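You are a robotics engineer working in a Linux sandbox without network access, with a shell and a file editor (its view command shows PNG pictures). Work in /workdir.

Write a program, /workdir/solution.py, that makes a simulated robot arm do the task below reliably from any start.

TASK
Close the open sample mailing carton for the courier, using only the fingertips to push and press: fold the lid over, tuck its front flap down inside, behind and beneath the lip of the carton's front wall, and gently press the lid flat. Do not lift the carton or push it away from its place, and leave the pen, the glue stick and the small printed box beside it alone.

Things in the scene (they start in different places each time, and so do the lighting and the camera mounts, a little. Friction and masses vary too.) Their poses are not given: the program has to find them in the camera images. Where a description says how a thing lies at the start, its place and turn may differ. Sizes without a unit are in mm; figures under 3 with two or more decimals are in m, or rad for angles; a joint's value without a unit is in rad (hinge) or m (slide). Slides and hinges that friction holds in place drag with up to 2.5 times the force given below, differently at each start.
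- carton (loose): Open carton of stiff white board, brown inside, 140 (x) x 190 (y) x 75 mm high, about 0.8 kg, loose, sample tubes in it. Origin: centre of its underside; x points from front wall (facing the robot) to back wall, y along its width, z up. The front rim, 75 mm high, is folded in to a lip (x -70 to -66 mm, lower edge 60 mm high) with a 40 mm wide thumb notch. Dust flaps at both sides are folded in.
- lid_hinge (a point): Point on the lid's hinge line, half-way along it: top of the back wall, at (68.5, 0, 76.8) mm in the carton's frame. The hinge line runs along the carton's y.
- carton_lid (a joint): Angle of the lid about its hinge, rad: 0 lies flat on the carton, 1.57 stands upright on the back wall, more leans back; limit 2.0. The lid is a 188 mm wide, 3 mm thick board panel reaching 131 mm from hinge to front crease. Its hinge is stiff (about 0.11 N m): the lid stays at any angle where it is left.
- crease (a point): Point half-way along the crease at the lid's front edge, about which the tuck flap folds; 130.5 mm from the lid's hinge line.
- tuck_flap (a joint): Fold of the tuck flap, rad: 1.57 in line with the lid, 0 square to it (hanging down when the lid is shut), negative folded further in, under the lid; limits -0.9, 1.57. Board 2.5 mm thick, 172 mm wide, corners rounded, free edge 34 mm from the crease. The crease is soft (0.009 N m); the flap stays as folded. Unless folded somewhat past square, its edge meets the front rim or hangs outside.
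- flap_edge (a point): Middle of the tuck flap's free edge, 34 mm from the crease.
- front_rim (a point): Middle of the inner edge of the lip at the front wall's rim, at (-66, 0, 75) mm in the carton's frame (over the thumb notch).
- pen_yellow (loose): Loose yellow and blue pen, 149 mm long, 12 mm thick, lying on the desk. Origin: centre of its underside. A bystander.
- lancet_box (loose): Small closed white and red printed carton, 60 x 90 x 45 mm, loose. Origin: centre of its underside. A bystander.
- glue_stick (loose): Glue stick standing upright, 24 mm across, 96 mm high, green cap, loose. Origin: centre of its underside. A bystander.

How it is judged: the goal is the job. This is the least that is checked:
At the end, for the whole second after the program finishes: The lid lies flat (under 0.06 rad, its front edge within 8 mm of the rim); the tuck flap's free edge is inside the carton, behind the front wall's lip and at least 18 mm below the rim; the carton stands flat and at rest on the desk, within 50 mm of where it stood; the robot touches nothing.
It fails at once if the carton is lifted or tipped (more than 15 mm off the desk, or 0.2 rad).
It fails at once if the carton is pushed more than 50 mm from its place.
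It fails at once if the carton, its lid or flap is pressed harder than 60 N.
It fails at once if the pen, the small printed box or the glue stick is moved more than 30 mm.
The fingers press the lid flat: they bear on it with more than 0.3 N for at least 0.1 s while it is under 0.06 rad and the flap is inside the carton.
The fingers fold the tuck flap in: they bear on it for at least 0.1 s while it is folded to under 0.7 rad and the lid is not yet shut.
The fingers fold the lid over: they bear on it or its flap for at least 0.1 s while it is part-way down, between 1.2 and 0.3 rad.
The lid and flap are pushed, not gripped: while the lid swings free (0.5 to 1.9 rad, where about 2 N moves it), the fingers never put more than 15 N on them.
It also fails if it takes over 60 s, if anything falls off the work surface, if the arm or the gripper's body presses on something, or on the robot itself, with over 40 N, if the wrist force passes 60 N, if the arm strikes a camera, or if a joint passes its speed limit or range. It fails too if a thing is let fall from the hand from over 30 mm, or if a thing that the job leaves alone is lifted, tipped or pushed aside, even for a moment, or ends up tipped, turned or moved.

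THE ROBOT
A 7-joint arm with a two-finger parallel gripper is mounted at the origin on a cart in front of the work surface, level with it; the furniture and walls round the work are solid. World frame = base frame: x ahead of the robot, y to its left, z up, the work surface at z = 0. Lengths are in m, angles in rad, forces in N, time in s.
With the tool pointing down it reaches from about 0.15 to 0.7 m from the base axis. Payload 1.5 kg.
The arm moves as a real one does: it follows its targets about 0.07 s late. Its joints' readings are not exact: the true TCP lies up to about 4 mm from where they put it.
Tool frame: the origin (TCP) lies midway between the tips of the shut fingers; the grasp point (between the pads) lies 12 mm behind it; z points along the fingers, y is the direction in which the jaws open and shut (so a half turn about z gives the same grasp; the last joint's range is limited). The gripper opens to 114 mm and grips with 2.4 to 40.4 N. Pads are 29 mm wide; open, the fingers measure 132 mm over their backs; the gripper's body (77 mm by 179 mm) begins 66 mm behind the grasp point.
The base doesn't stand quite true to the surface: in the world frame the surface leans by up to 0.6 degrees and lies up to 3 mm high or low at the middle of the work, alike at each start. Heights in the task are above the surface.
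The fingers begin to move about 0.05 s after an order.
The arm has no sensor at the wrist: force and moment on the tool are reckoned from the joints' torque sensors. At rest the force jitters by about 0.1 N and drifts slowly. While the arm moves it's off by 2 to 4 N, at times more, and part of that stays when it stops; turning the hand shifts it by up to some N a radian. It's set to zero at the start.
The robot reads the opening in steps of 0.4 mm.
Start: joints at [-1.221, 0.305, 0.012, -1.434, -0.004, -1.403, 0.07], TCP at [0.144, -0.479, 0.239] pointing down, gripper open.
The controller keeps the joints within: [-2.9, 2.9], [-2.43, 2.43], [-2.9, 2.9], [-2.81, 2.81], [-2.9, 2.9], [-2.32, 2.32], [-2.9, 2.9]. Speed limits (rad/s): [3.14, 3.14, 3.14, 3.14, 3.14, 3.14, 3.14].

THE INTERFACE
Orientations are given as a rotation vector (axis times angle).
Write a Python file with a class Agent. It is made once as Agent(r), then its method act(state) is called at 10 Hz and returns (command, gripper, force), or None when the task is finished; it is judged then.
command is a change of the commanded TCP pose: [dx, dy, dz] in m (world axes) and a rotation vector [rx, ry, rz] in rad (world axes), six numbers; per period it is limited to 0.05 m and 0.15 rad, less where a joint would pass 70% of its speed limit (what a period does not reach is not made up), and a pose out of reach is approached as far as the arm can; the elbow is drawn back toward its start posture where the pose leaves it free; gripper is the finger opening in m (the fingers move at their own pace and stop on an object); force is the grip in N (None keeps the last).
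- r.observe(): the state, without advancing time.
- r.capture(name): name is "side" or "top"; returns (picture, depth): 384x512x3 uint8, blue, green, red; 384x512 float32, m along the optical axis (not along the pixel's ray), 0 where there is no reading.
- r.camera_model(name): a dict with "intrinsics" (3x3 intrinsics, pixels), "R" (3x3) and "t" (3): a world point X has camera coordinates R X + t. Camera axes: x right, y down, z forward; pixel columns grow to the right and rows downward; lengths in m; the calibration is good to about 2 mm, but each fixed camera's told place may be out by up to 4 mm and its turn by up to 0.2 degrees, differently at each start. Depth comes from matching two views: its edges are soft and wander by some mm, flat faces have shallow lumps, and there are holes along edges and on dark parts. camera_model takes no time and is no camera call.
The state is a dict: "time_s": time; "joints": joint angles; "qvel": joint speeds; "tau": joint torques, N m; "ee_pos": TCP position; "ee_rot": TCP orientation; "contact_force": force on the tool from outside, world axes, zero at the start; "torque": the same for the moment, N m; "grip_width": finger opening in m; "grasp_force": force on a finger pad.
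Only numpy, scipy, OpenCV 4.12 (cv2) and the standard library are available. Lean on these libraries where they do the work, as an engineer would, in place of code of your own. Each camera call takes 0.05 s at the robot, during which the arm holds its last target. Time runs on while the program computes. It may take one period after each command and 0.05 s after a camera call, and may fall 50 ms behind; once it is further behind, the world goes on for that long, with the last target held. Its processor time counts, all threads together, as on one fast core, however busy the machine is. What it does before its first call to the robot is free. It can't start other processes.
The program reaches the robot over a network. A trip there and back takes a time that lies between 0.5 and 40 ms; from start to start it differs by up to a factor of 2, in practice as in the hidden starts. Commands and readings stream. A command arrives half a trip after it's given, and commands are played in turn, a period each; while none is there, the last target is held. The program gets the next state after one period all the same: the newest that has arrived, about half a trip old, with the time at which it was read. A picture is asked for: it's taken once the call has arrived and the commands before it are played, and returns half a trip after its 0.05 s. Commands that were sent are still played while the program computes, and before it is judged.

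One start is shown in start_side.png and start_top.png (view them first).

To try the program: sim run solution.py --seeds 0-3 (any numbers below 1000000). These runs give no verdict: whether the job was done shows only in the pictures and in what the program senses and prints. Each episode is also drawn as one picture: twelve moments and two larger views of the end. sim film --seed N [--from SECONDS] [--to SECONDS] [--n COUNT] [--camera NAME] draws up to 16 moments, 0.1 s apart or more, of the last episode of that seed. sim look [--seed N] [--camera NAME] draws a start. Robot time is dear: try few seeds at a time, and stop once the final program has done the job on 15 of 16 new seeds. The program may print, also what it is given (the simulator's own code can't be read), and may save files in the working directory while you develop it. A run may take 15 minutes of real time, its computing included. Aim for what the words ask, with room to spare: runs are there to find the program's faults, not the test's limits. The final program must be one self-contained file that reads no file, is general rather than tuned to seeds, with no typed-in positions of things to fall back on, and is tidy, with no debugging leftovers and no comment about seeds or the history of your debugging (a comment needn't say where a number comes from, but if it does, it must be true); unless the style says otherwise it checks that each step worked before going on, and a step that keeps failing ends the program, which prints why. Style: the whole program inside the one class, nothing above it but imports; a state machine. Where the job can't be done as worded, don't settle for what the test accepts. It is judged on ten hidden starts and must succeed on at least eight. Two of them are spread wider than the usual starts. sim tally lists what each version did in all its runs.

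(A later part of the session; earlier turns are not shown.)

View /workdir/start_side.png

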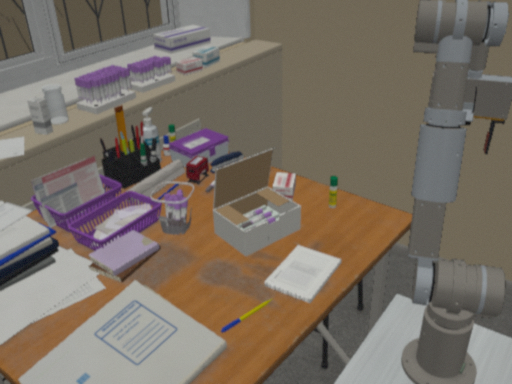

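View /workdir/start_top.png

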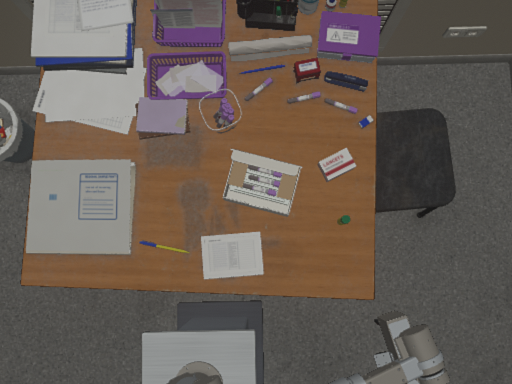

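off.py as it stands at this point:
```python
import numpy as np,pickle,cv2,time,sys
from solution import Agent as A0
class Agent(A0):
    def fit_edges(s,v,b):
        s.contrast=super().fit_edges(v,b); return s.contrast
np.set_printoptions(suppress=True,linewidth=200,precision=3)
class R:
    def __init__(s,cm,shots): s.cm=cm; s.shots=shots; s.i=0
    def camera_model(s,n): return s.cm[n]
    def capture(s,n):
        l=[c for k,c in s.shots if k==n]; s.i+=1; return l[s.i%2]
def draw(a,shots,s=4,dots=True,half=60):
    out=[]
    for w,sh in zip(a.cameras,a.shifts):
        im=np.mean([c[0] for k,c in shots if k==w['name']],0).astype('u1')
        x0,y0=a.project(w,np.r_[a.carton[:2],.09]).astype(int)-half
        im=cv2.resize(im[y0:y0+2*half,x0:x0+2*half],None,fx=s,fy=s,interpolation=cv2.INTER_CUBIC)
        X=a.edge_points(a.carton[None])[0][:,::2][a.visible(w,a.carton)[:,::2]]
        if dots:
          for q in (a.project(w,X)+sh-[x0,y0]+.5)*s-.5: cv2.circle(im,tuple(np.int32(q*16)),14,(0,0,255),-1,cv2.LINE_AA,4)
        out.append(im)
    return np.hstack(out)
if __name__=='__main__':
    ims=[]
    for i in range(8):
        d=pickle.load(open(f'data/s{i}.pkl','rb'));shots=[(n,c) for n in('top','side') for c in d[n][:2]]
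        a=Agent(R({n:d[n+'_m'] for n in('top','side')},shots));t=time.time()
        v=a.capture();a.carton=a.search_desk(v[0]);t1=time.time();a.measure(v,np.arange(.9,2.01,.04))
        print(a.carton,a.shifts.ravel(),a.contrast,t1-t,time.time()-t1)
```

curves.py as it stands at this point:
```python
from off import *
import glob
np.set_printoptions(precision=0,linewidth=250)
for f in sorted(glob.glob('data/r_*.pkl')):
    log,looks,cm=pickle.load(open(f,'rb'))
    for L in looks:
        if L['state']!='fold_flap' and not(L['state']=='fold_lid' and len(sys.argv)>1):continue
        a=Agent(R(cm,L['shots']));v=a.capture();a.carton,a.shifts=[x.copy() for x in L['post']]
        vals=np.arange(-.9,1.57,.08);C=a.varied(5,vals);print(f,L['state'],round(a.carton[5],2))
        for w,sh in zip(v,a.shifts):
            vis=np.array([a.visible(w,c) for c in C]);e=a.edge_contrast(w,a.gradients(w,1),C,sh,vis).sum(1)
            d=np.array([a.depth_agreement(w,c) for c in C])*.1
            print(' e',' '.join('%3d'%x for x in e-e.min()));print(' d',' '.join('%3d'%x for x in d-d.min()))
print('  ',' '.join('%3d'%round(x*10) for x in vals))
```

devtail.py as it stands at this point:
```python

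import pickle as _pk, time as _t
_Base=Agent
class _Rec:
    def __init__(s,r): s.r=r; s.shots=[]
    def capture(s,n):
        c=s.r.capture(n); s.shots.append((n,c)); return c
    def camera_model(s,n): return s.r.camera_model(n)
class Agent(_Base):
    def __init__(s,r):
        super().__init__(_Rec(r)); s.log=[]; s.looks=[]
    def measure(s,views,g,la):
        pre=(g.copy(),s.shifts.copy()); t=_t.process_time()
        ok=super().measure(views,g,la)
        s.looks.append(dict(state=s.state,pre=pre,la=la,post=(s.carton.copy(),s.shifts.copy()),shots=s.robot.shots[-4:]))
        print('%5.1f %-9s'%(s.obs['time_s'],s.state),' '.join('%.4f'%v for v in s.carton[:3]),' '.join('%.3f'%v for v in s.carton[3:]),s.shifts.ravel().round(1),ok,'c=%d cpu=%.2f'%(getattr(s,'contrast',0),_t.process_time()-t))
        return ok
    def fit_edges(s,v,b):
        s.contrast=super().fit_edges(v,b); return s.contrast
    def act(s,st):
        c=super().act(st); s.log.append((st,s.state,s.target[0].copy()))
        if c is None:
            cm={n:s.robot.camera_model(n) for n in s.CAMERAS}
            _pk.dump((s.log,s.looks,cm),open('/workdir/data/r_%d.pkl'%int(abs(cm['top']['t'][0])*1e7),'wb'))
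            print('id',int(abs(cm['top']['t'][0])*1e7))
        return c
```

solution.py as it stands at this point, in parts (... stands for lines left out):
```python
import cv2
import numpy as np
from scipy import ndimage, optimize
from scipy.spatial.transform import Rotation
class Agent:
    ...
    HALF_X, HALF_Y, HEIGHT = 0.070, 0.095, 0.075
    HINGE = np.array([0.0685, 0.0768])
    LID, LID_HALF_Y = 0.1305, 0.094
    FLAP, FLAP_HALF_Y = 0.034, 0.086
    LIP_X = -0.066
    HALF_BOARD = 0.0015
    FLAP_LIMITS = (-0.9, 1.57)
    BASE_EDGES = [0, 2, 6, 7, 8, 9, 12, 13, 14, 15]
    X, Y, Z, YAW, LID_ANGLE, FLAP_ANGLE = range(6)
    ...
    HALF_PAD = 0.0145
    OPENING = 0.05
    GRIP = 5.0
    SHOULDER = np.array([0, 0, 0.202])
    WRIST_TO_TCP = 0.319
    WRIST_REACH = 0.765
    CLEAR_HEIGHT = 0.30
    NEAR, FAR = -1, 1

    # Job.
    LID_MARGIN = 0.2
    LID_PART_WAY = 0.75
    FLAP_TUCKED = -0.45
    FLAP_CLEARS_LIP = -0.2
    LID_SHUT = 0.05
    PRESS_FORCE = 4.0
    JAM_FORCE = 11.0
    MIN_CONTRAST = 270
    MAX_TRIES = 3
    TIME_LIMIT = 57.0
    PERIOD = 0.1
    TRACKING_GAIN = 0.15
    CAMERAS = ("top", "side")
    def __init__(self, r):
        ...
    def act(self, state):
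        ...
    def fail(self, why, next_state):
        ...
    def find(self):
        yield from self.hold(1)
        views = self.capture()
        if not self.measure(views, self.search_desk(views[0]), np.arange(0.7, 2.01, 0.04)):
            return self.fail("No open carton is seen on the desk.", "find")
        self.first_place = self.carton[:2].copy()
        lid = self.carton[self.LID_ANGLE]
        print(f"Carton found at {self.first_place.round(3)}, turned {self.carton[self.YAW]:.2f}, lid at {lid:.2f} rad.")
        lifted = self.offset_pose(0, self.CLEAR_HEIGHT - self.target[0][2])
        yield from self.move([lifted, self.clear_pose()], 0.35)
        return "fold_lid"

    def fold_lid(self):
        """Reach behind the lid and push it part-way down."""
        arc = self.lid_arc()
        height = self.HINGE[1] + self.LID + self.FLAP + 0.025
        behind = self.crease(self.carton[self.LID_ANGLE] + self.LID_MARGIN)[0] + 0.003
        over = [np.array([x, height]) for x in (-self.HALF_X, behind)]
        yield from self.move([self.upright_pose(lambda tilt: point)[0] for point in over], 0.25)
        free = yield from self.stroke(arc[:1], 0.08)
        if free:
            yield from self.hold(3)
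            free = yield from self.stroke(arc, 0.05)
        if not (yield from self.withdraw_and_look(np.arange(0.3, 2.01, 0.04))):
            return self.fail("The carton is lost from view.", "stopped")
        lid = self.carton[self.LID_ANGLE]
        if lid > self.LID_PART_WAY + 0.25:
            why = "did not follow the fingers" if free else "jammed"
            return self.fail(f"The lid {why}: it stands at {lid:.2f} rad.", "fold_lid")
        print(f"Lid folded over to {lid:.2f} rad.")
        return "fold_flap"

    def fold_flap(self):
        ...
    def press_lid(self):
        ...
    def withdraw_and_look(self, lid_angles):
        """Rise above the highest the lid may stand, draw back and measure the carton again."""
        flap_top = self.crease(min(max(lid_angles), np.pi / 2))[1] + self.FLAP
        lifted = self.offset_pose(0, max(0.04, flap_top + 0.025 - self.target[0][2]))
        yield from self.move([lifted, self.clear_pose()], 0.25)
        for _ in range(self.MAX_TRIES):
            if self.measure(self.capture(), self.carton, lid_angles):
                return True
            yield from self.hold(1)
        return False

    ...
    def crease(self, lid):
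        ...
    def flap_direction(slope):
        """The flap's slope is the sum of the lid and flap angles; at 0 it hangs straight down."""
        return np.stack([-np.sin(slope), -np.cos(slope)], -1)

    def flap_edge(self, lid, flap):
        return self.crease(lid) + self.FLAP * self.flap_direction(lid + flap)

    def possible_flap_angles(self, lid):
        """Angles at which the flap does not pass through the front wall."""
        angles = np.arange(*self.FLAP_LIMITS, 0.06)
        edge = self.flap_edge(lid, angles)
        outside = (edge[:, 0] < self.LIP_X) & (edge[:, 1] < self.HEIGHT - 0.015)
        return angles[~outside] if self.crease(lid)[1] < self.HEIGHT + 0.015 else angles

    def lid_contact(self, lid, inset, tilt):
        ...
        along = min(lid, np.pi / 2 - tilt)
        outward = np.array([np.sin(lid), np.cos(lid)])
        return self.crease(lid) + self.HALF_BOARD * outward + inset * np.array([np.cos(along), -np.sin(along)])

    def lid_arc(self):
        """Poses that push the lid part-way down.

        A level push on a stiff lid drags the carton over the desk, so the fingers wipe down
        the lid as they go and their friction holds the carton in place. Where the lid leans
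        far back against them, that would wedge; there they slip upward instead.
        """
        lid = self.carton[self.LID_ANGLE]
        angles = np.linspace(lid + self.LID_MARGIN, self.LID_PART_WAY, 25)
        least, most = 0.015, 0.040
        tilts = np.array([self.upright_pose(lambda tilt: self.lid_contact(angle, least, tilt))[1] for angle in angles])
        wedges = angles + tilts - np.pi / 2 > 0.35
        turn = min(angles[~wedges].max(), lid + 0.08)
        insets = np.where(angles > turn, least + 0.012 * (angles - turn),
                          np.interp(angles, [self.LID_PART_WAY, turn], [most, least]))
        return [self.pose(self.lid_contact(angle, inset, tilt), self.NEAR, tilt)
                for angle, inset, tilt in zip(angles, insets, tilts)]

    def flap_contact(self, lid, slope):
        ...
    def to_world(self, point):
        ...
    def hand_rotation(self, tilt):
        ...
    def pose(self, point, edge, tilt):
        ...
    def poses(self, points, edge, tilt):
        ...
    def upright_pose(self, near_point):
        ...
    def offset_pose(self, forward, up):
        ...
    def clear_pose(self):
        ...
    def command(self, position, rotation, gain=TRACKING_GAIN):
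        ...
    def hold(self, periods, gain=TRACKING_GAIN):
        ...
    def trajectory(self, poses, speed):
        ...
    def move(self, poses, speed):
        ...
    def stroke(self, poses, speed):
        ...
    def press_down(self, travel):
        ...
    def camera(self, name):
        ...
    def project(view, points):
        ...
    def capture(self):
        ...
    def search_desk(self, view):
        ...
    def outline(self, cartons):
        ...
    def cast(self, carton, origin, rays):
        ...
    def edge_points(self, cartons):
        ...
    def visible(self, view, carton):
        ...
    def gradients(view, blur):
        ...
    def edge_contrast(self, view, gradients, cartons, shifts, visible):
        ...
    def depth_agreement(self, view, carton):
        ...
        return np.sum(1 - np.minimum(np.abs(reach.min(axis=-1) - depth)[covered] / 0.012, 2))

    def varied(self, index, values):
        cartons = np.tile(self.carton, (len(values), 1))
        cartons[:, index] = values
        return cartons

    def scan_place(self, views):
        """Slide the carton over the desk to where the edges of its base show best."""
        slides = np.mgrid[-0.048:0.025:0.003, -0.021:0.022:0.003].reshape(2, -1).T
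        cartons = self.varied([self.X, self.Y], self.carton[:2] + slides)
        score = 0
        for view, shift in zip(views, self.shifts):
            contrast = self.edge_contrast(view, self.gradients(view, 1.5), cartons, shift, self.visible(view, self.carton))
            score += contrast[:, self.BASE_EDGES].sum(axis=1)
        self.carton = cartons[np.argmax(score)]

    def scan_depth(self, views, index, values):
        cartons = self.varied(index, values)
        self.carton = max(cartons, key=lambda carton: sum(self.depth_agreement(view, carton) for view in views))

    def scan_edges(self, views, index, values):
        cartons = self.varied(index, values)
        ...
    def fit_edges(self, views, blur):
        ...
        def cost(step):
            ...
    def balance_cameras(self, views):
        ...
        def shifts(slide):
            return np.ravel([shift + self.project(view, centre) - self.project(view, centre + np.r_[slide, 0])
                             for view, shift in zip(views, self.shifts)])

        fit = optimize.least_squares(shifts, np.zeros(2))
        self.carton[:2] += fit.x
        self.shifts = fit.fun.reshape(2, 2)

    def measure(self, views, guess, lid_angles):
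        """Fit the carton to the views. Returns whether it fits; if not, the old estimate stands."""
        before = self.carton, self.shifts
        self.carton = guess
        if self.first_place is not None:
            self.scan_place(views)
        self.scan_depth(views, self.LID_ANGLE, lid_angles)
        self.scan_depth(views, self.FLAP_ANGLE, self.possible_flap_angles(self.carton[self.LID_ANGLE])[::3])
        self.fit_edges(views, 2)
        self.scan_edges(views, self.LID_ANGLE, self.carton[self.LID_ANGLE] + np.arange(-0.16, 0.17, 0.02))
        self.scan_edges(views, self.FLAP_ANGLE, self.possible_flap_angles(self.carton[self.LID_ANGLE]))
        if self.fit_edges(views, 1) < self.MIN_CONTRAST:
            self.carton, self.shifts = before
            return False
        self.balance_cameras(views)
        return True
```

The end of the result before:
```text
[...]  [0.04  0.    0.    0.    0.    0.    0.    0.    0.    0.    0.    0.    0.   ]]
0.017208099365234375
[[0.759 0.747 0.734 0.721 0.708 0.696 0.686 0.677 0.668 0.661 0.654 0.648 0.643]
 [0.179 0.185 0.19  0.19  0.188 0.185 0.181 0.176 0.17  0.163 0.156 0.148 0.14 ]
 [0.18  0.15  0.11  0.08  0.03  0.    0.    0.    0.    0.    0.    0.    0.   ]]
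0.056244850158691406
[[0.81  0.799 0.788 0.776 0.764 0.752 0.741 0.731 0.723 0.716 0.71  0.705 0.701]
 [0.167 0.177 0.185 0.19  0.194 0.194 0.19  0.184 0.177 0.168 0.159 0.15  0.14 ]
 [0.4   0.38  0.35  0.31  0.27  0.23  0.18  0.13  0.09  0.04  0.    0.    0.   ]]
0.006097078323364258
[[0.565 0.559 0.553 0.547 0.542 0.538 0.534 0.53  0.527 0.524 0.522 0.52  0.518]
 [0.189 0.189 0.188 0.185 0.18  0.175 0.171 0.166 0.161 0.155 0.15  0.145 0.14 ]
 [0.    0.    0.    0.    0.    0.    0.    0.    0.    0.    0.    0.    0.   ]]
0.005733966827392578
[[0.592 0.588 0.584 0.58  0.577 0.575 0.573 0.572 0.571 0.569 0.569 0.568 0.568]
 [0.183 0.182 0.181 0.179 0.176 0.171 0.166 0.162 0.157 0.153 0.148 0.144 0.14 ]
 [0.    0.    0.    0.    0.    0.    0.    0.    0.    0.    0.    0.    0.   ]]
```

```bash
cd /workdir; python3 - <<'E'
s=open('solution.py').read()
def rep(a,b):
    global s
    assert s.count(a)==1,a
    s=s.replace(a,b)
rep("least, most = 0.015, 0.040","least, most = 0.017, 0.042")
rep("""        outside = (edge[:, 0] < self.LIP_X) & (edge[:, 1] < self.HEIGHT - 0.015)
        return angles[~outside] if""","""        in_wall = (edge[:, 0] < self.LIP_X + 0.006) & (edge[:, 1] < self.HEIGHT - 0.015)
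        return angles[~in_wall] if""")
rep("Angles at which the flap does not pass through the front wall.","Angles at which the flap keeps clear of the front wall.")
a=s.index("    def scan_place(");b=s.index("    def scan_depth(")
s=s[:a]+'''    def best_place(self, views):
        """The carton, slid over the desk to where the edges of its base show best."""
        slides = np.mgrid[-0.048:0.025:0.003, -0.021:0.022:0.003].reshape(2, -1).T
        cartons = self.varied([self.X, self.Y], self.carton[:2] + slides)
        score = 0
        for view, shift in zip(views, self.shifts):
            visible = self.visible(view, self.carton)
            contrast = self.edge_contrast(view, self.gradients(view, 1.5), cartons, shift, visible)
            score += contrast[:, self.BASE_EDGES].sum(axis=1)
        return cartons[np.argmax(score)]

'''+s[b:]
a=s.index("    def measure(")
s=s[:a]+'''    def measure(self, views, guesses, lid_angles):
        """Fit the carton from each guess and keep the best. If none fits, returns False."""
        old_carton, old_shifts = self.carton, self.shifts
        fits = [(self.MIN_CONTRAST, old_carton, old_shifts)]
        for guess in guesses:
            self.carton, self.shifts = guess, old_shifts
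            self.scan_depth(views, self.LID_ANGLE, lid_angles)
            self.scan_depth(views, self.FLAP_ANGLE, self.possible_flap_angles()[::3])
            self.fit_edges(views, 2)
            self.scan_edges(views, self.LID_ANGLE, self.carton[self.LID_ANGLE] + np.arange(-0.16, 0.17, 0.02))
            self.scan_edges(views, self.FLAP_ANGLE, self.possible_flap_angles())
            contrast = self.fit_edges(views, 1)
            self.balance_cameras(views)
            fits.append((contrast, self.carton, self.shifts))
        contrast, self.carton, self.shifts = max(fits, key=lambda fit: fit[0])
        return contrast > self.MIN_CONTRAST

    def measure_again(self, lid_angles):
        """Measure the carton where it stood, and also where it seems to be if that is elsewhere."""
        views = self.capture()
        slid = self.best_place(views)
        guesses = [self.carton, slid] if np.linalg.norm((slid - self.carton)[:2]) > 0.005 else [self.carton]
        return self.measure(views, guesses, lid_angles)
'''
rep("possible_flap_angles(self, lid):","possible_flap_angles(self):")
rep("        angles = np.arange(*self.FLAP_LIMITS, 0.06)\n","        lid = self.carton[self.LID_ANGLE]\n        angles = np.arange(*self.FLAP_LIMITS, 0.06)\n")
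rep("self.measure(self.capture(), self.carton, lid_angles)","self.measure_again(lid_angles)")
rep("self.measure(views, self.search_desk(views[0]), np","self.measure(views, [self.search_desk(views[0])], np")
open('solution.py','w').write(s)
E
cat > replay.py <<'E'
import glob
from off import *
for f in sorted(glob.glob('data/r_*.pkl')):
    log,looks,cm=pickle.load(open(f,'rb'));a=None;o=[]
    for L in looks:
        if a is None:
            a=Agent(R(cm,L['shots']));v=a.capture();ok=a.measure(v,[a.search_desk(v[0])],np.arange(.7,2.01,.04));a.first_place=1
        else: a.robot.shots=L['shots'];ok=a.measure_again(L['la'])
        o.append('%.3f %.2f %.2f %s'%(a.carton[0],*a.carton[4:],ok))
    print(f,' | '.join(o))
E
python3 replay.py; sed -i 's/pre=(g.copy()/pre=(g[0].copy()/' devtail.py; cat solution.py devtail.py > dev.py; sim run dev.py --seeds 100; sim run dev.py --seeds 106-107
```

```text
data/r_1508964.pkl 0.579 1.62 0.91 True | 0.579 0.81 0.94 True | 0.579 0.80 -0.40 True | 0.579 -0.01 -0.90 True
data/r_1570227.pkl 0.559 1.74 1.01 True | 0.558 0.80 1.04 True | 0.558 0.78 -0.42 True | 0.558 -0.01 -0.66 True
data/r_1579744.pkl 0.577 1.64 0.63 True | 0.577 0.78 0.71 True | 0.578 0.00 1.45 True
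data/r_1585585.pkl 0.551 1.42 0.50 True | 0.551 0.81 0.71 True | 0.551 0.81 0.15 True | 0.551 0.80 -0.29 True | 0.551 -0.01 -0.78 True
data/r_1597243.pkl 0.561 1.32 0.80 True | 0.560 0.81 0.71 True | 0.560 0.80 -0.37 True | 0.561 -0.02 -0.66 True
data/r_1650806.pkl 0.559 1.47 0.78 True | 0.559 0.78 0.81 True | 0.560 0.77 -0.35 True | 0.559 -0.01 -0.90 True
data/r_1866473.pkl 0.582 1.66 0.88 True | 0.582 0.77 1.02 True | 0.582 0.75 -0.40 True | 0.582 -0.01 -0.84 True
data/r_1873885.pkl 0.567 1.82 0.85 True | 0.567 0.79 0.87 True | 0.567 0.78 -0.40 True | 0.566 -0.02 -0.90 True
data/r_2010056.pkl 0.586 1.71 1.16 True | 0.550 1.08 0.96 True | 0.549 1.05 -0.53 True | 0.549 1.06 -0.77 True | 0.549 -0.01 -0.66 True
seed 100: ran (15.15 s, 2.03 s of it while the program computed)
  peaks (forces smoothed over 0.04 s; joint_speed as a share of its limit): {'wrist_N': 4.13, 'joint_speed': 0.26}
  printed:
      0.1 find      0.5858 0.0435 -0.0000 -0.129 1.714 1.141 [ 1.7  0.3 -1.   1.6] True c=393 cpu=1.01
    Carton found at [0.586 0.043], turned -0.13, lid at 1.71 rad.
     10.9 fold_lid  0.5858 0.0435 -0.0000 -0.129 1.714 1.141 [ 1.7  0.3 -1.   1.6] False c=248 cpu=1.88
     11.8 fold_lid  0.5858 0.0435 -0.0000 -0.129 1.714 1.141 [ 1.7  0.3 -1.   1.6] False c=248 cpu=2.31
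     12.9 fold_lid  0.5858 0.0435 -0.0000 -0.129 1.714 1.141 [ 1.7  0.3 -1.   1.6] False c=246 cpu=2.49
    fold_lid: The carton is lost from view.
    Stopped. The carton is lost from view.
    id 2010056
seed 100 drawn, picture: /workdir/pics/film_29_100.png
1 run
seed 106: ran (29.97 s, 1.1 s of it while the program computed)
  peaks (forces smoothed over 0.04 s; joint_speed as a share of its limit): {'wrist_N': 7.92, 'joint_speed': 0.3}
  printed:
      0.1 find      0.5644 -0.2740 0.0007 -0.027 1.819 0.488 [ 0.5  1.  -1.1 -0.3] True c=348 cpu=1.10
    Carton found at [ 0.564 -0.274], turned -0.03, lid at 1.82 rad.
     11.7 fold_lid  0.5627 -0.2766 -0.0001 -0.059 0.824 0.555 [ 0.5  0.8 -0.9 -0.1] True c=340 cpu=0.91
    Lid folded over to 0.82 rad.
     18.5 fold_flap 0.5628 -0.2763 0.0000 -0.059 0.827 -0.233 [ 0.5  0.7 -0.9  0.1] True c=336 cpu=1.03
    Flap folded in to -0.23 rad.
     28.1 press_lid 0.5619 -0.2764 0.0009 -0.057 0.001 -0.721 [ 0.5  0.7 -0.9  0. ] True c=353 cpu=1.15
    Lid pressed flat (0.00 rad), flap inside; the carton moved 4 mm.
    id 2042003
seed 107: ran (29.07 s, 1.08 s of it while the program computed)
  peaks (forces smoothed over 0.04 s; joint_speed as a share of its limit): {'wrist_N': 9.43, 'joint_speed': 0.33}
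  printed:
      0.1 find      0.5422 -0.1120 0.0003 -0.184 1.689 1.008 [ 1.2  1.  -1.3  0.6] True c=404 cpu=1.05
    Carton found at [ 0.542 -0.112], turned -0.18, lid at 1.69 rad.
     10.7 fold_lid  0.5422 -0.1125 0.0004 -0.188 0.798 1.051 [ 1.1  0.9 -1.3  0.6] True c=402 cpu=1.19
    Lid folded over to 0.80 rad.
     17.5 fold_flap 0.5423 -0.1122 0.0006 -0.187 0.784 -0.453 [ 1.2  1.  -1.4  0.6] True c=416 cpu=0.89
    Flap folded in to -0.45 rad.
     27.2 press_lid 0.5424 -0.1122 0.0011 -0.182 -0.017 -0.420 [ 1.2  1.1 -1.5  0.4] True c=428 cpu=1.07
    Lid pressed flat (-0.02 rad), flap inside; the carton moved 0 mm.
    id 1524000
seed 106 drawn, picture: /workdir/pics/film_31_106.png
seed 107 drawn, picture: /workdir/pics/film_31_107.png
2 run
```

```bash
cd /workdir; sim film --seed 100 --from 6.4 --to 9.7 --n 12 --camera side; cat > zoom.py <<'E'
import cv2,sys,numpy as np,pickle
im=cv2.imread(sys.argv[1]);h,w=225,300
T=[im[r*h:(r+1)*h,c*w:(c+1)*w] for r in range(im.shape[0]//h) for c in range(4)]
T=[cv2.resize(t[70:190,60:170],None,fx=3,fy=3,interpolation=cv2.INTER_CUBIC) for t in T]
for t in T:
    cv2.line(t,(0,324),(440,324),(0,0,255));cv2.line(t,(238,0),(238,480),(0,0,255))
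cv2.imwrite('pics/b.png',np.vstack([np.hstack(T[i:i+4]) for i in range(0,len(T),4)]))
np.set_printoptions(suppress=True,precision=1,linewidth=200)
log,looks,cm=pickle.load(open('/workdir/data/r_%s.pkl'%sys.argv[2],'rb'))
for (st,s,t) in log:
  if 5.5<st['time_s']<10: print('%.1f'%st['time_s'],t*1e3,st['ee_pos']*1e3,st['contact_force'])
E
python3 zoom.py $(ls -t pics/part* | head -1) 2010056
```

View /workdir/pics/b.png

```text
picture: /workdir/pics/part_2_100.png
5.5 [713.9  26.8 196.7] [714.4  27.8 210.3] [2.1 3.6 1.9]
5.6 [713.8  26.8 188.9] [713.9  30.5 201.8] [3.9 2.8 1.7]
5.7 [713.8  26.8 183.8] [713.   30.9 193.1] [2.3 4.1 1.3]
5.8 [713.8  26.8 181.3] [712.6  28.7 185.5] [3.4 5.  1.8]
5.9 [713.8  26.8 181.3] [713.1  26.9 181.7] [5.  4.1 0.6]
6.0 [713.8  26.8 181.3] [713.7  25.4 180.7] [3.1 4.8 1.8]
6.1 [713.8  26.8 181.3] [714.1  23.9 181.5] [3.5 4.2 2.7]
6.2 [712.2  27.  181.9] [714.2  23.9 182.1] [1.9 5.6 2.5]
6.3 [709.1  27.4 183. ] [713.7  25.9 182.1] [0.8 3.9 1.5]
6.4 [704.4  28.1 184.5] [711.7  27.7 182.4] [1.9 3.5 1.2]
6.5 [699.6  28.7 185.8] [708.2  29.6 183.4] [2.7 2.8 1.7]
6.6 [694.8  29.3 186.5] [704.   31.5 183.6] [2.7 3.4 0.3]
6.7 [689.8  30.  186.8] [702.1  31.  183.1] [ 5.7  3.2 -0.1]
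6.8 [684.9  30.6 186.6] [693.7  29.1 184.2] [3.5 4.  0.9]
6.9 [679.9  31.2 186.2] [689.6  28.  186. ] [ 3.9  4.  -1.3]
7.0 [675.   31.9 185.7] [685.4  27.3 186.7] [ 4.9  2.5 -0.6]
7.1 [670.1  32.5 184.9] [679.5  28.9 186.9] [ 6.3  3.3 -0.8]
7.2 [665.3  33.1 183.8] [674.   31.1 186.8] [5.9 2.9 0.8]
7.3 [660.5  33.8 182.5] [669.1  32.6 186.7] [6.  1.9 1. ]
7.4 [655.8  34.4 180.9] [664.6  33.7 186.5] [5.5 2.5 2.7]
7.5 [651.2  35.  179.1] [659.4  34.7 184.6] [6.  2.7 5. ]
7.6 [646.7  35.6 177.1] [654.2  35.5 181.8] [6.2 2.6 4.3]
7.7 [642.2  36.1 174.9] [649.3  36.  179. ] [6.6 3.4 3.5]
7.8 [637.9  36.7 172.4] [644.8  36.4 176.5] [4.2 4.  2.7]
7.9 [633.8  37.2 169.7] [640.4  37.  174.1] [6.3 2.1 3.3]
8.0 [629.7  37.8 166.8] [636.2  37.4 171.5] [6.1 3.1 3.2]
8.1 [625.9  38.3 163.7] [632.2  37.7 168.8] [6.5 2.3 3.6]
8.2 [622.1  38.7 160.4] [628.2  38.  165.8] [6.8 3.7 3.9]
8.3 [618.6  39.2 156.9] [624.5  38.4 162.7] [7.3 3.3 3. ]
8.4 [615.3  39.6 153.2] [620.9  38.8 159.4] [5.3 4.5 3.3]
8.5 [612.2  40.  149.3] [617.4  39.2 155.8] [5.2 3.  3.9]
8.6 [609.3  40.4 145.3] [614.2  39.7 152.1] [5.3 3.7 4.1]
8.7 [606.9  40.7 141.5] [611.3  40.1 148.4] [7.1 4.3 4.7]
8.8 [605.4  40.9 139.2] [608.7  40.5 144.7] [5.6 2.6 3.8]
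8.9 [604.9  41.  138.2] [606.2  40.8 141. ] [5.9 3.7 5.1]
9.0 [604.9  41.  146.5] [604.9  41.  138.7] [4.7 4.3 5.7]
9.1 [604.9  41.  163.2] [603.8  41.1 138.5] [5.5 3.3 1.3]
9.2 [604.9  41.  188.2] [599.7  41.3 144.6] [ 2.2  2.8 -0.2]
9.3 [604.9  41.  213.2] [600.3  40.5 164.2] [ 3.   1.2 -1.8]
9.4 [604.9  41.  238.2] [601.8  41.1 190.5] [2.1 2.9 0.9]
9.5 [597.6  40.6 257. ] [602.6  42.5 216.8] [1.7 4.3 0. ]
9.6 [582.2  39.7 268.6] [602.   43.5 240.7] [3.9 2.2 1. ]
9.7 [558.5  38.3 273.1] [594.1  43.1 258.9] [3.9 4.3 0.9]
9.8 [533.8  36.9 276.8] [578.5  41.3 271.4] [4.  4.5 0.6]
9.9 [509.1  35.5 280.4] [554.4  38.2 276.8] [1.4 5.  1. ]
```

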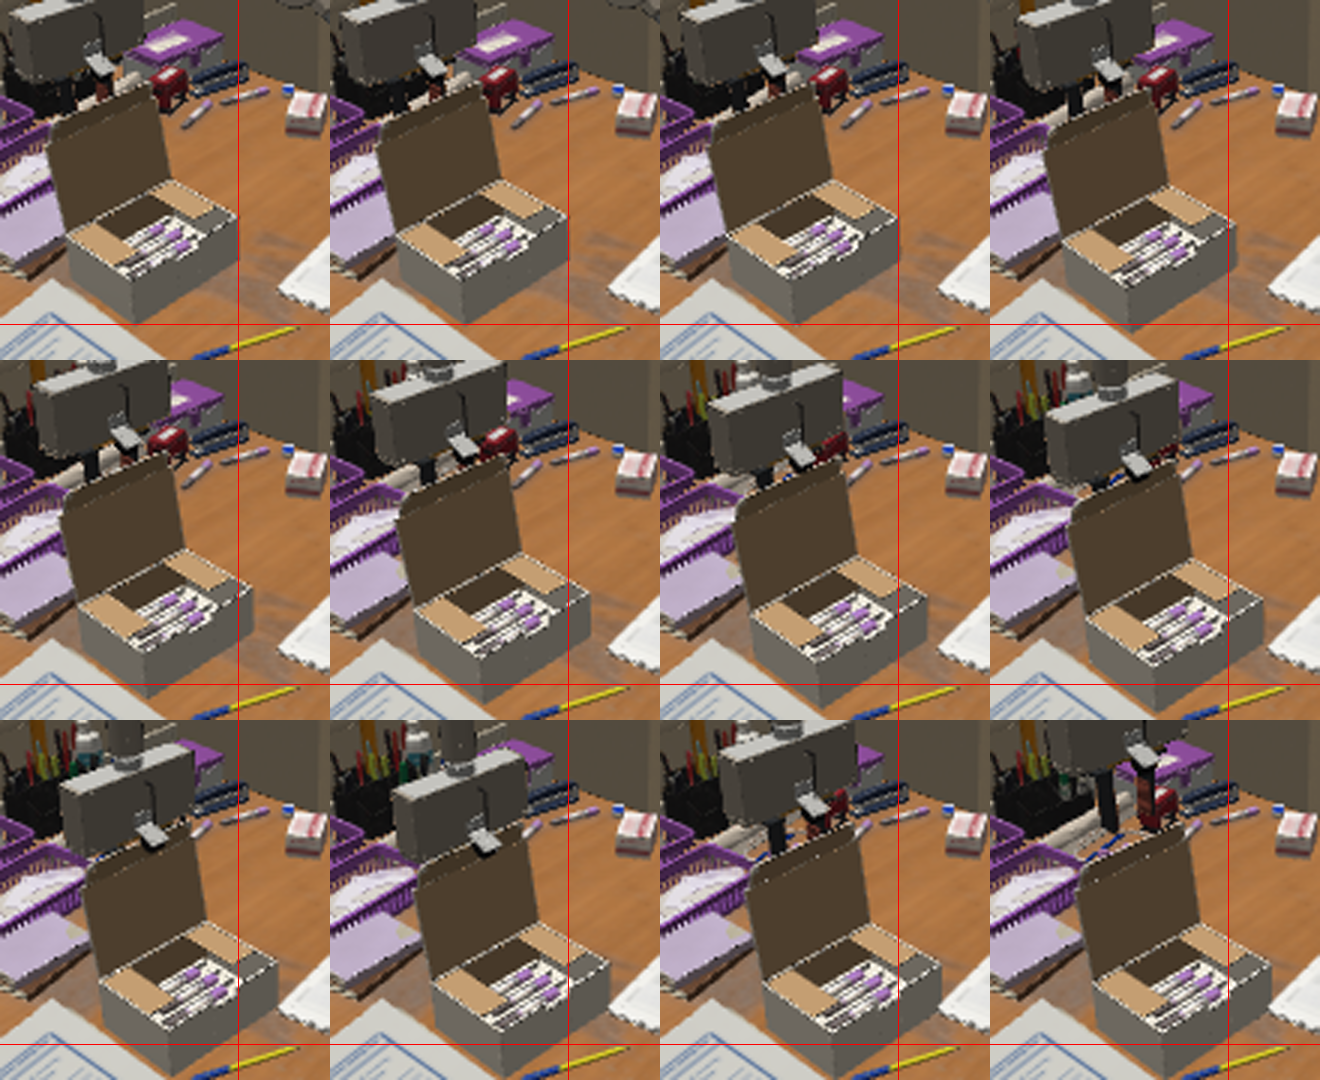

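```bash
cd /workdir; python3 - <<'E'
s=open('solution.py').read()
def rep(a,b):
    global s
    assert s.count(a)==1,a
    s=s.replace(a,b)
rep("self.stroke(arc, 0.05)","self.stroke(arc, 0.2)")
rep("FLAP_TUCKED = -0.45","FLAP_TUCKED = -0.5")
rep('"""Reach behind the lid and push it part-way down."""','''"""Reach behind the lid and push it part-way down, briskly, so that the carton's inertia holds it."""''')
rep("""        A level push on a stiff lid drags the carton over the desk, so the fingers wipe down
        the lid as they go and their friction holds the carton in place. Where the lid leans
        far back against them, that would wedge; there they slip upward instead.
""","""        A level push on a stiff lid drags the carton over the desk, so the fingers lean over the
        lid and wipe down it as they go, which presses the carton on to the desk. Where reach
        makes them lean so far that this would wedge, they slip upward instead.
""")
rep("""        wedges = angles + tilts - np.pi / 2 > 0.35
        turn = min(angles[~wedges].max(), lid + 0.08)
""","""        tilts = np.maximum(tilts, min(self.LEAN + np.pi / 2 - lid, self.LEAN))
        turn = min(angles[angles + tilts - np.pi / 2 < self.WEDGING_LEAN].max(), lid + 0.1)
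""")
rep("    LID_PART_WAY = 0.75\n","    LEAN, WEDGING_LEAN = 0.33, 0.45\n    LID_PART_WAY = 0.75\n")
open('solution.py','w').write(s)
E
cat solution.py devtail.py > dev.py; sed 's/^        return "fold_flap"$/        return "done"/' dev.py > lidonly.py; sim run lidonly.py --seeds 100; sim run lidonly.py --seeds 106-107; python3 - <<'E'
import pickle,numpy as np
np.set_printoptions(suppress=True,precision=1,linewidth=200)
log,looks,cm=pickle.load(open('/workdir/data/r_2010056.pkl','rb'))
for (st,s,t) in log:
  if 5.5<st['time_s']<7.8: print('%.1f'%st['time_s'],t*1e3,st['ee_pos']*1e3,st['contact_force'])
E
```

```text
seed 100: ran (11.14 s, 0.78 s of it while the program computed)
  peaks (forces smoothed over 0.04 s; joint_speed as a share of its limit): {'wrist_N': 4.29, 'joint_speed': 0.26}
  printed:
      0.1 find      0.5858 0.0435 -0.0000 -0.129 1.714 1.141 [ 1.7  0.3 -1.   1.6] True c=393 cpu=1.01
    Carton found at [0.586 0.043], turned -0.13, lid at 1.71 rad.
      9.0 fold_lid  0.5800 0.0447 0.0002 -0.133 0.857 1.009 [ 1.8  0.2 -1.   1.8] True c=394 cpu=2.19
    Lid folded over to 0.86 rad.
    id 2010056
seed 100 drawn, picture: /workdir/pics/film_32_100.png
1 run
seed 106: ran (11.34 s, 0.61 s of it while the program computed)
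  peaks (forces smoothed over 0.04 s; joint_speed as a share of its limit): {'wrist_N': 3.3, 'joint_speed': 0.32}
  printed:
      0.1 find      0.5644 -0.2740 0.0007 -0.027 1.819 0.488 [ 0.5  1.  -1.1 -0.3] True c=348 cpu=1.12
    Carton found at [ 0.564 -0.274], turned -0.03, lid at 1.82 rad.
      9.5 fold_lid  0.5651 -0.2741 0.0005 -0.029 0.769 0.484 [ 0.4  0.8 -0.9 -0.2] True c=346 cpu=1.05
    Lid folded over to 0.77 rad.
    id 2042003
seed 107: ran (10.82 s, 0.63 s of it while the program computed)
  peaks (forces smoothed over 0.04 s; joint_speed as a share of its limit): {'wrist_N': 3.3, 'joint_speed': 0.33}
  printed:
      0.1 find      0.5422 -0.1120 0.0003 -0.184 1.689 1.008 [ 1.2  1.  -1.3  0.6] True c=404 cpu=1.11
    Carton found at [ 0.542 -0.112], turned -0.18, lid at 1.69 rad.
      8.9 fold_lid  0.5418 -0.1123 0.0006 -0.194 0.795 1.428 [ 1.2  0.9 -1.3  0.7] True c=399 cpu=1.25
    Lid folded over to 0.79 rad.
    id 1524000
seed 106 drawn, picture: /workdir/pics/film_34_106.png
seed 107 drawn, picture: /workdir/pics/film_34_107.png
2 run
5.5 [715.9  26.6 196.8] [715.8  26.1 212. ] [2.1 4.  2.1]
5.6 [716.   26.5 189.8] [715.9  28.6 204.7] [3.6 2.6 2. ]
5.7 [716.1  26.5 185.6] [715.8  30.9 197.8] [1.9 4.3 1.7]
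5.8 [716.2  26.5 184. ] [715.9  29.4 192.6] [3.1 4.9 2.3]
5.9 [716.2  26.5 184. ] [716.2  27.5 188.8] [4.9 4.2 1.3]
6.0 [716.2  26.5 184. ] [716.3  26.2 185.9] [3.1 4.6 2.7]
6.1 [716.2  26.5 184. ] [716.   25.3 184. ] [3.5 4.  3.6]
6.2 [709.9  27.3 185.8] [715.6  24.9 182.5] [2.1 5.6 3.5]
6.3 [697.   29.  187.2] [715.3  24.9 181.5] [1.8 4.4 3.5]
6.4 [677.7  31.5 187.2] [707.4  24.6 179.7] [3.4 3.4 1.4]
6.5 [658.6  34.  182.8] [693.6  27.5 181.4] [2.9 2.7 1.9]
6.6 [640.6  36.3 175. ] [678.1  29.9 183.3] [5.1 2.4 2. ]
6.7 [624.7  38.4 163.7] [660.2  32.7 182.3] [6.  2.1 3.7]
6.8 [612.9  39.9 151.9] [641.4  35.9 174.2] [5.  3.4 5.3]
6.9 [606.6  40.8 143.9] [625.7  38.4 163.2] [4.1 3.5 4.1]
7.0 [604.6  41.  140.9] [613.   40.2 151.7] [3.5 3.3 5.1]
7.1 [604.6  41.  149.2] [604.5  41.5 143.5] [3.9 3.7 4.6]
7.2 [604.6  41.  165.9] [602.7  42.  141.7] [5.3 3.1 1.7]
7.3 [604.6  41.  190.9] [597.5  41.2 147.9] [ 2.5  2.  -1.3]
7.4 [604.6  41.  215.9] [598.   41.5 166.3] [ 2.   2.7 -1.1]
7.5 [604.6  41.  240.9] [599.9  41.3 192.6] [2.3 2.6 2.3]
7.6 [596.5  40.6 258.9] [601.1  41.8 219. ] [2.8 3.1 0.8]
7.7 [580.2  39.6 269.8] [600.6  42.2 243.2] [4.  3.4 1.4]
```

```bash
cd /workdir; awk 'length>120{print FILENAME": "FNR": "length}' solution.py; sed -n 1,265p solution.py
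```

```text
import cv2
import numpy as np
from scipy import ndimage, optimize
from scipy.spatial.transform import Rotation


class Agent:
    """Closes the mailing carton: fold the lid over, fold the flap in, press the lid flat.

    A state machine. Each state is a generator that yields one command a period and returns
    the name of the next state. Every stroke is followed by a look with both cameras.

    The carton is described by a vector (x, y, z, yaw, lid angle, flap angle). Strokes are
    planned in its profile: (x, z) points in the carton's frame, half-way along its width.
    """

    # Carton, m.
    HALF_X, HALF_Y, HEIGHT = 0.070, 0.095, 0.075
    HINGE = np.array([0.0685, 0.0768])
    LID, LID_HALF_Y = 0.1305, 0.094
    FLAP, FLAP_HALF_Y = 0.034, 0.086
    LIP_X = -0.066
    HALF_BOARD = 0.0015
    FLAP_LIMITS = (-0.9, 1.57)
    BASE_EDGES = [0, 2, 6, 7, 8, 9, 12, 13, 14, 15]
    X, Y, Z, YAW, LID_ANGLE, FLAP_ANGLE = range(6)

    # Arm and hand.
    HALF_PAD = 0.0145
    OPENING = 0.05
    GRIP = 5.0
    SHOULDER = np.array([0, 0, 0.202])
    WRIST_TO_TCP = 0.319
    WRIST_REACH = 0.765
    CLEAR_HEIGHT = 0.30
    NEAR, FAR = -1, 1

    # Job.
    LID_MARGIN = 0.2
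    LEAN, WEDGING_LEAN = 0.33, 0.45
    LID_PART_WAY = 0.75
    FLAP_TUCKED = -0.5
    FLAP_CLEARS_LIP = -0.2
    LID_SHUT = 0.05
    PRESS_FORCE = 4.0
    JAM_FORCE = 11.0
    MIN_CONTRAST = 270
    MAX_TRIES = 3
    TIME_LIMIT = 57.0
    PERIOD = 0.1
    TRACKING_GAIN = 0.15
    CAMERAS = ("top", "side")

    def __init__(self, r):
        self.robot = r
        self.states = {
            "find": self.find,
            "fold_lid": self.fold_lid,
            "fold_flap": self.fold_flap,
            "press_lid": self.press_lid,
        }
        self.tries = dict.fromkeys(self.states, 0)
        self.state = "find"
        self.running = None
        self.obs = None
        self.carton = self.first_place = None
        self.shifts = np.zeros((2, 2))
        self.flap_aim = self.FLAP_TUCKED
        self.trouble = ""
        self.target = self.last_target = None
        self.cameras = [self.camera(name) for name in self.CAMERAS]

    # ------------------------------------------------------------------ state machine

    def act(self, state):
        self.obs = state
        if self.target is None:
            self.target = self.last_target = (state["ee_pos"], Rotation.from_rotvec(state["ee_rot"]))
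        while self.state in self.states:
            if state["time_s"] > self.TIME_LIMIT:
                print(f"Stopped: out of time in {self.state}. {self.trouble}")
                return None
            if self.running is None:
                self.tries[self.state] += 1
                if self.tries[self.state] > self.MAX_TRIES:
                    print(f"Stopped: {self.state} keeps failing. {self.trouble}")
                    return None
                self.running = self.states[self.state]()
            try:
                return next(self.running), self.OPENING, self.GRIP
            except StopIteration as finished:
                self.state, self.running = finished.value, None
        if self.state == "stopped":
            print(f"Stopped. {self.trouble}")
        return None

    def fail(self, why, next_state):
        self.trouble = why
        print(f"{self.state}: {why}")
        return next_state

    def find(self):
        yield from self.hold(1)
        views = self.capture()
        if not self.measure(views, [self.search_desk(views[0])], np.arange(0.7, 2.01, 0.04)):
            return self.fail("No open carton is seen on the desk.", "find")
        self.first_place = self.carton[:2].copy()
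        lid = self.carton[self.LID_ANGLE]
        print(f"Carton found at {self.first_place.round(3)}, turned {self.carton[self.YAW]:.2f}, lid at {lid:.2f} rad.")
        lifted = self.offset_pose(0, self.CLEAR_HEIGHT - self.target[0][2])
        yield from self.move([lifted, self.clear_pose()], 0.35)
        return "fold_lid"

    def fold_lid(self):
        """Reach behind the lid and push it part-way down, briskly, so that the carton's inertia holds it."""
        arc = self.lid_arc()
        height = self.HINGE[1] + self.LID + self.FLAP + 0.025
        behind = self.crease(self.carton[self.LID_ANGLE] + self.LID_MARGIN)[0] + 0.003
        over = [np.array([x, height]) for x in (-self.HALF_X, behind)]
        yield from self.move([self.upright_pose(lambda tilt: point)[0] for point in over], 0.25)
        free = yield from self.stroke(arc[:1], 0.08)
        if free:
            yield from self.hold(3)
            free = yield from self.stroke(arc, 0.2)
        if not (yield from self.withdraw_and_look(np.arange(0.3, 2.01, 0.04))):
            return self.fail("The carton is lost from view.", "stopped")
        lid = self.carton[self.LID_ANGLE]
        if lid > self.LID_PART_WAY + 0.25:
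            why = "did not follow the fingers" if free else "jammed"
            return self.fail(f"The lid {why}: it stands at {lid:.2f} rad.", "fold_lid")
        print(f"Lid folded over to {lid:.2f} rad.")
        return "fold_flap"

    def fold_flap(self):
        """Sweep the fingertips round the crease until the flap is well past square."""
        lid = self.carton[self.LID_ANGLE]
        slopes = np.linspace(lid + self.FLAP_LIMITS[1], max(lid + self.flap_aim, 0.12), 20)
        arc = [self.flap_contact(lid, slope) for slope in slopes]
        above = arc[0] + [0, 0.02]
        yield from self.move(self.poses([above], self.FAR, 0), 0.2)
        yield from self.stroke(self.poses([above] + arc, self.FAR, 0), 0.04)
        yield from self.hold(3)
        yield from self.move([self.offset_pose(-0.03, 0)], 0.1)
        if not (yield from self.withdraw_and_look(lid + np.arange(-0.4, 0.31, 0.04))):
            return self.fail("The carton is lost from view.", "stopped")
        flap = self.carton[self.FLAP_ANGLE]
        if flap > self.FLAP_CLEARS_LIP:
            self.flap_aim -= min(flap - self.FLAP_TUCKED, 0.25)
            return self.fail(f"The flap, at {flap:.2f} rad, would not clear the lip.", "fold_flap")
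        print(f"Flap folded in to {flap:.2f} rad.")
        return "press_lid"

    def press_lid(self):
        """Push the lid down, so that the flap goes in behind the lip, and press it flat."""
        tilt, inset = 0.1, 0.022
        angles = np.linspace(self.carton[self.LID_ANGLE] + 0.15, 0.10, 15)
        arc = [self.lid_contact(angle, inset, tilt) for angle in angles]
        above = arc[0] + [0, 0.03]
        yield from self.move(self.poses([above, arc[0]], self.NEAR, tilt), 0.2)
        pressed = yield from self.stroke(self.poses(arc, self.NEAR, tilt), 0.06)
        if pressed:
            pressed = yield from self.press_down(0.024)
        if not (yield from self.withdraw_and_look(np.arange(0, 0.81, 0.03))):
            return self.fail("The carton is lost from view.", "stopped")
        lid, flap = self.carton[[self.LID_ANGLE, self.FLAP_ANGLE]]
        if self.flap_edge(lid, flap)[0] < self.LIP_X:
            room_to_fold = lid > 0.45
            return self.fail("The flap has not gone in behind the lip.", "fold_flap" if room_to_fold else "stopped")
        if lid > self.LID_SHUT or not pressed:
            return self.fail(f"The lid is not pressed flat: it lies at {lid:.2f} rad.", "press_lid")
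        moved = np.linalg.norm(self.carton[:2] - self.first_place)
        print(f"Lid pressed flat ({lid:.2f} rad), flap inside; the carton moved {moved * 1000:.0f} mm.")
        return "done"

    def withdraw_and_look(self, lid_angles):
        """Rise above the highest the lid may stand, draw back and measure the carton again."""
        flap_top = self.crease(min(max(lid_angles), np.pi / 2))[1] + self.FLAP
        lifted = self.offset_pose(0, max(0.04, flap_top + 0.025 - self.target[0][2]))
        yield from self.move([lifted, self.clear_pose()], 0.25)
        for _ in range(self.MAX_TRIES):
            if self.measure_again(lid_angles):
                return True
            yield from self.hold(1)
        return False

    # ------------------------------------------------------------------ stroke geometry

    def crease(self, lid):
        return self.HINGE + self.LID * np.stack([-np.cos(lid), np.sin(lid)], -1)

    @staticmethod
    def flap_direction(slope):
        """The flap's slope is the sum of the lid and flap angles; at 0 it hangs straight down."""
        return np.stack([-np.sin(slope), -np.cos(slope)], -1)

    def flap_edge(self, lid, flap):
        return self.crease(lid) + self.FLAP * self.flap_direction(lid + flap)

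    def possible_flap_angles(self):
        """Angles at which the flap keeps clear of the front wall."""
        lid = self.carton[self.LID_ANGLE]
        angles = np.arange(*self.FLAP_LIMITS, 0.06)
        edge = self.flap_edge(lid, angles)
        in_wall = (edge[:, 0] < self.LIP_X + 0.006) & (edge[:, 1] < self.HEIGHT - 0.015)
        return angles[~in_wall] if self.crease(lid)[1] < self.HEIGHT + 0.015 else angles

    def lid_contact(self, lid, inset, tilt):
        """Where the fingertips' near edge is when they bear on the lid, inset from the crease."""
        along = min(lid, np.pi / 2 - tilt)
        outward = np.array([np.sin(lid), np.cos(lid)])
        return self.crease(lid) + self.HALF_BOARD * outward + inset * np.array([np.cos(along), -np.sin(along)])

    def lid_arc(self):
        """Poses that push the lid part-way down.

        A level push on a stiff lid drags the carton over the desk, so the fingers lean over the
        lid and wipe down it as they go, which presses the carton on to the desk. Where reach
        makes them lean so far that this would wedge, they slip upward instead.
        """
        lid = self.carton[self.LID_ANGLE]
        angles = np.linspace(lid + self.LID_MARGIN, self.LID_PART_WAY, 25)
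        least, most = 0.017, 0.042
        tilts = np.array([self.upright_pose(lambda tilt: self.lid_contact(angle, least, tilt))[1] for angle in angles])
        tilts = np.maximum(tilts, min(self.LEAN + np.pi / 2 - lid, self.LEAN))
        turn = min(angles[angles + tilts - np.pi / 2 < self.WEDGING_LEAN].max(), lid + 0.1)
        insets = np.where(angles > turn, least + 0.012 * (angles - turn),
                          np.interp(angles, [self.LID_PART_WAY, turn], [most, least]))
        return [self.pose(self.lid_contact(angle, inset, tilt), self.NEAR, tilt)
                for angle, inset, tilt in zip(angles, insets, tilts)]

    def flap_contact(self, lid, slope):
        """Where the fingertips' far edge is when they bear on the flap, near its free edge."""
        overlap = 0.010
        direction = self.flap_direction(slope)
        face = self.crease(lid) + self.HALF_BOARD * np.array([-np.cos(slope), np.sin(slope)])
        if slope > np.pi / 2:
            return face + self.FLAP * direction + [overlap, 0]
        return face + (self.FLAP - np.interp(slope, [0.4, 1.1], [0.002, overlap])) * direction

    def to_world(self, point):
        yaw = self.carton[self.YAW]
        return self.carton[:3] + [point[0] * np.cos(yaw), point[0] * np.sin(yaw), point[1]]

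    def hand_rotation(self, tilt):
        """Fingers side by side along the carton's width, pointing down and forward by tilt."""
        return Rotation.from_euler("ZYX", [self.carton[self.YAW], -tilt, np.pi])

    def pose(self, point, edge, tilt):
        """The TCP pose that puts the NEAR or FAR edge of the fingertips at this profile point."""
        to_edge = edge * self.HALF_PAD * np.array([np.cos(tilt), np.sin(tilt)])
        return self.to_world(point - to_edge), self.hand_rotation(tilt)

    def poses(self, points, edge, tilt):
        return [self.pose(point, edge, tilt) for point in points]

    def upright_pose(self, near_point):
        """The least tilted pose within reach that has the near edge at near_point(tilt), and its tilt."""
        for tilt in np.arange(0, 0.8, 0.01):
            position, rotation = pose = self.pose(near_point(tilt), self.NEAR, tilt)
            wrist = position - rotation.apply([0, 0, self.WRIST_TO_TCP])
            if np.linalg.norm(wrist - self.SHOULDER) < self.WRIST_REACH:
                break
        return pose, tilt

    def offset_pose(self, forward, up):
```

```bash
cd /workdir; python3 - <<'E'
s=open('solution.py').read()
def rep(a,b):
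    global s
    assert s.count(a)==1,a
    s=s.replace(a,b)
rep("12, 13, 14, 15]\n","12, 13, 14, 15]  # those of edge_points that the lid leaves alone\n")
rep("WRIST_REACH = 0.765\n","WRIST_REACH = 0.765  # from the shoulder, with the elbow still bent\n")
rep("    NEAR, FAR = -1, 1\n","    NEAR, FAR = -1, 1  # the fingertips' edge toward the carton's front, or its back\n")
rep("    # Job.\n    LID_MARGIN = 0.2\n    LEAN, WEDGING_LEAN = 0.33, 0.45\n","    # Job: rad, N, s.\n    LID_MARGIN = 0.2  # the push starts this far behind the lid\n    LEAN, WEDGING_LEAN = 0.33, 0.45  # angle between the fingers and the lid\n")
rep("    MIN_CONTRAST = 270\n","    MIN_CONTRAST = 270  # summed edge_contrast below which a fit is rejected\n")
rep("those of edge_points that the lid leaves alone","the base's front and side edges in edge_points")
open('solution.py','w').write(s)
E
sim run solution.py --seeds 200-207
```

```text
seed 200: ran (27.12 s, 1.14 s of it while the program computed)
  peaks (forces smoothed over 0.04 s; joint_speed as a share of its limit): {'wrist_N': 9.37, 'joint_speed': 0.32}
  printed:
    Carton found at [ 0.573 -0.087], turned -0.22, lid at 1.48 rad.
    Lid folded over to 0.81 rad.
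    Flap folded in to -0.47 rad.
    Lid pressed flat (-0.02 rad), flap inside; the carton moved 0 mm.
seed 201: ran (27.58 s, 1.1 s of it while the program computed)
  peaks (forces smoothed over 0.04 s; joint_speed as a share of its limit): {'wrist_N': 7.68, 'joint_speed': 0.27}
  printed:
    Carton found at [ 0.59  -0.221], turned 0.06, lid at 1.67 rad.
    Lid folded over to 0.81 rad.
    Flap folded in to -0.49 rad.
    Lid pressed flat (-0.01 rad), flap inside; the carton moved 1 mm.
seed 202: ran (27.52 s, 1.32 s of it while the program computed)
  peaks (forces smoothed over 0.04 s; joint_speed as a share of its limit): {'wrist_N': 9.95, 'joint_speed': 0.34}
  printed:
    Carton found at [ 0.565 -0.15 ], turned -0.01, lid at 1.41 rad.
    Lid folded over to 0.83 rad.
    Flap folded in to -0.53 rad.
    Lid pressed flat (-0.01 rad), flap inside; the carton moved 1 mm.
seed 203: ran (27.23 s, 1.23 s of it while the program computed)
  peaks (forces smoothed over 0.04 s; joint_speed as a share of its limit): {'wrist_N': 9.69, 'joint_speed': 0.32}
  printed:
    Carton found at [ 0.546 -0.191], turned -0.19, lid at 1.48 rad.
    Lid folded over to 0.79 rad.
    Flap folded in to -0.29 rad.
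    Lid pressed flat (-0.01 rad), flap inside; the carton moved 0 mm.
seed 204: ran (26.84 s, 0.97 s of it while the program computed)
  peaks (forces smoothed over 0.04 s; joint_speed as a share of its limit): {'wrist_N': 8.87, 'joint_speed': 0.35}
  printed:
    Carton found at [ 0.6   -0.013], turned -0.20, lid at 1.23 rad.
    Lid folded over to 0.84 rad.
    Flap folded in to -0.35 rad.
    Lid pressed flat (-0.01 rad), flap inside; the carton moved 1 mm.
seed 205: ran (27.01 s, 1.09 s of it while the program computed)
  peaks (forces smoothed over 0.04 s; joint_speed as a share of its limit): {'wrist_N': 7.88, 'joint_speed': 0.27}
  printed:
    Carton found at [ 0.573 -0.192], turned -0.22, lid at 1.54 rad.
    Lid folded over to 0.79 rad.
    Flap folded in to -0.24 rad.
    Lid pressed flat (-0.01 rad), flap inside; the carton moved 1 mm.
seed 206: ran (27.02 s, 1.12 s of it while the program computed)
  peaks (forces smoothed over 0.04 s; joint_speed as a share of its limit): {'wrist_N': 7.3, 'joint_speed': 0.31}
  printed:
    Carton found at [ 0.563 -0.147], turned -0.16, lid at 1.53 rad.
    Lid folded over to 0.81 rad.
    Flap folded in to -0.45 rad.
    Lid pressed flat (0.00 rad), flap inside; the carton moved 1 mm.
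seed 207: ran (34.52 s, 1.25 s of it while the program computed)
  peaks (forces smoothed over 0.04 s; joint_speed as a share of its limit): {'wrist_N': 7.57, 'joint_speed': 0.35}
  printed:
    Carton found at [ 0.528 -0.112], turned 0.05, lid at 1.74 rad.
    Lid folded over to 0.81 rad.
    fold_flap: The flap, at 1.75 rad, would not clear the lip.
    Flap folded in to -0.59 rad.
    Lid pressed flat (-0.00 rad), flap inside; the carton moved 0 mm.
seed 200 drawn, picture: /workdir/pics/film_42_200.png
seed 201 drawn, picture: /workdir/pics/film_42_201.png
seed 202 drawn, picture: /workdir/pics/film_42_202.png
seed 203 drawn, picture: /workdir/pics/film_42_203.png
seed 204 drawn, picture: /workdir/pics/film_42_204.png
seed 205 drawn, picture: /workdir/pics/film_42_205.png
seed 206 drawn, picture: /workdir/pics/film_42_206.png
seed 207 drawn, picture: /workdir/pics/film_42_207.png
8 run
```

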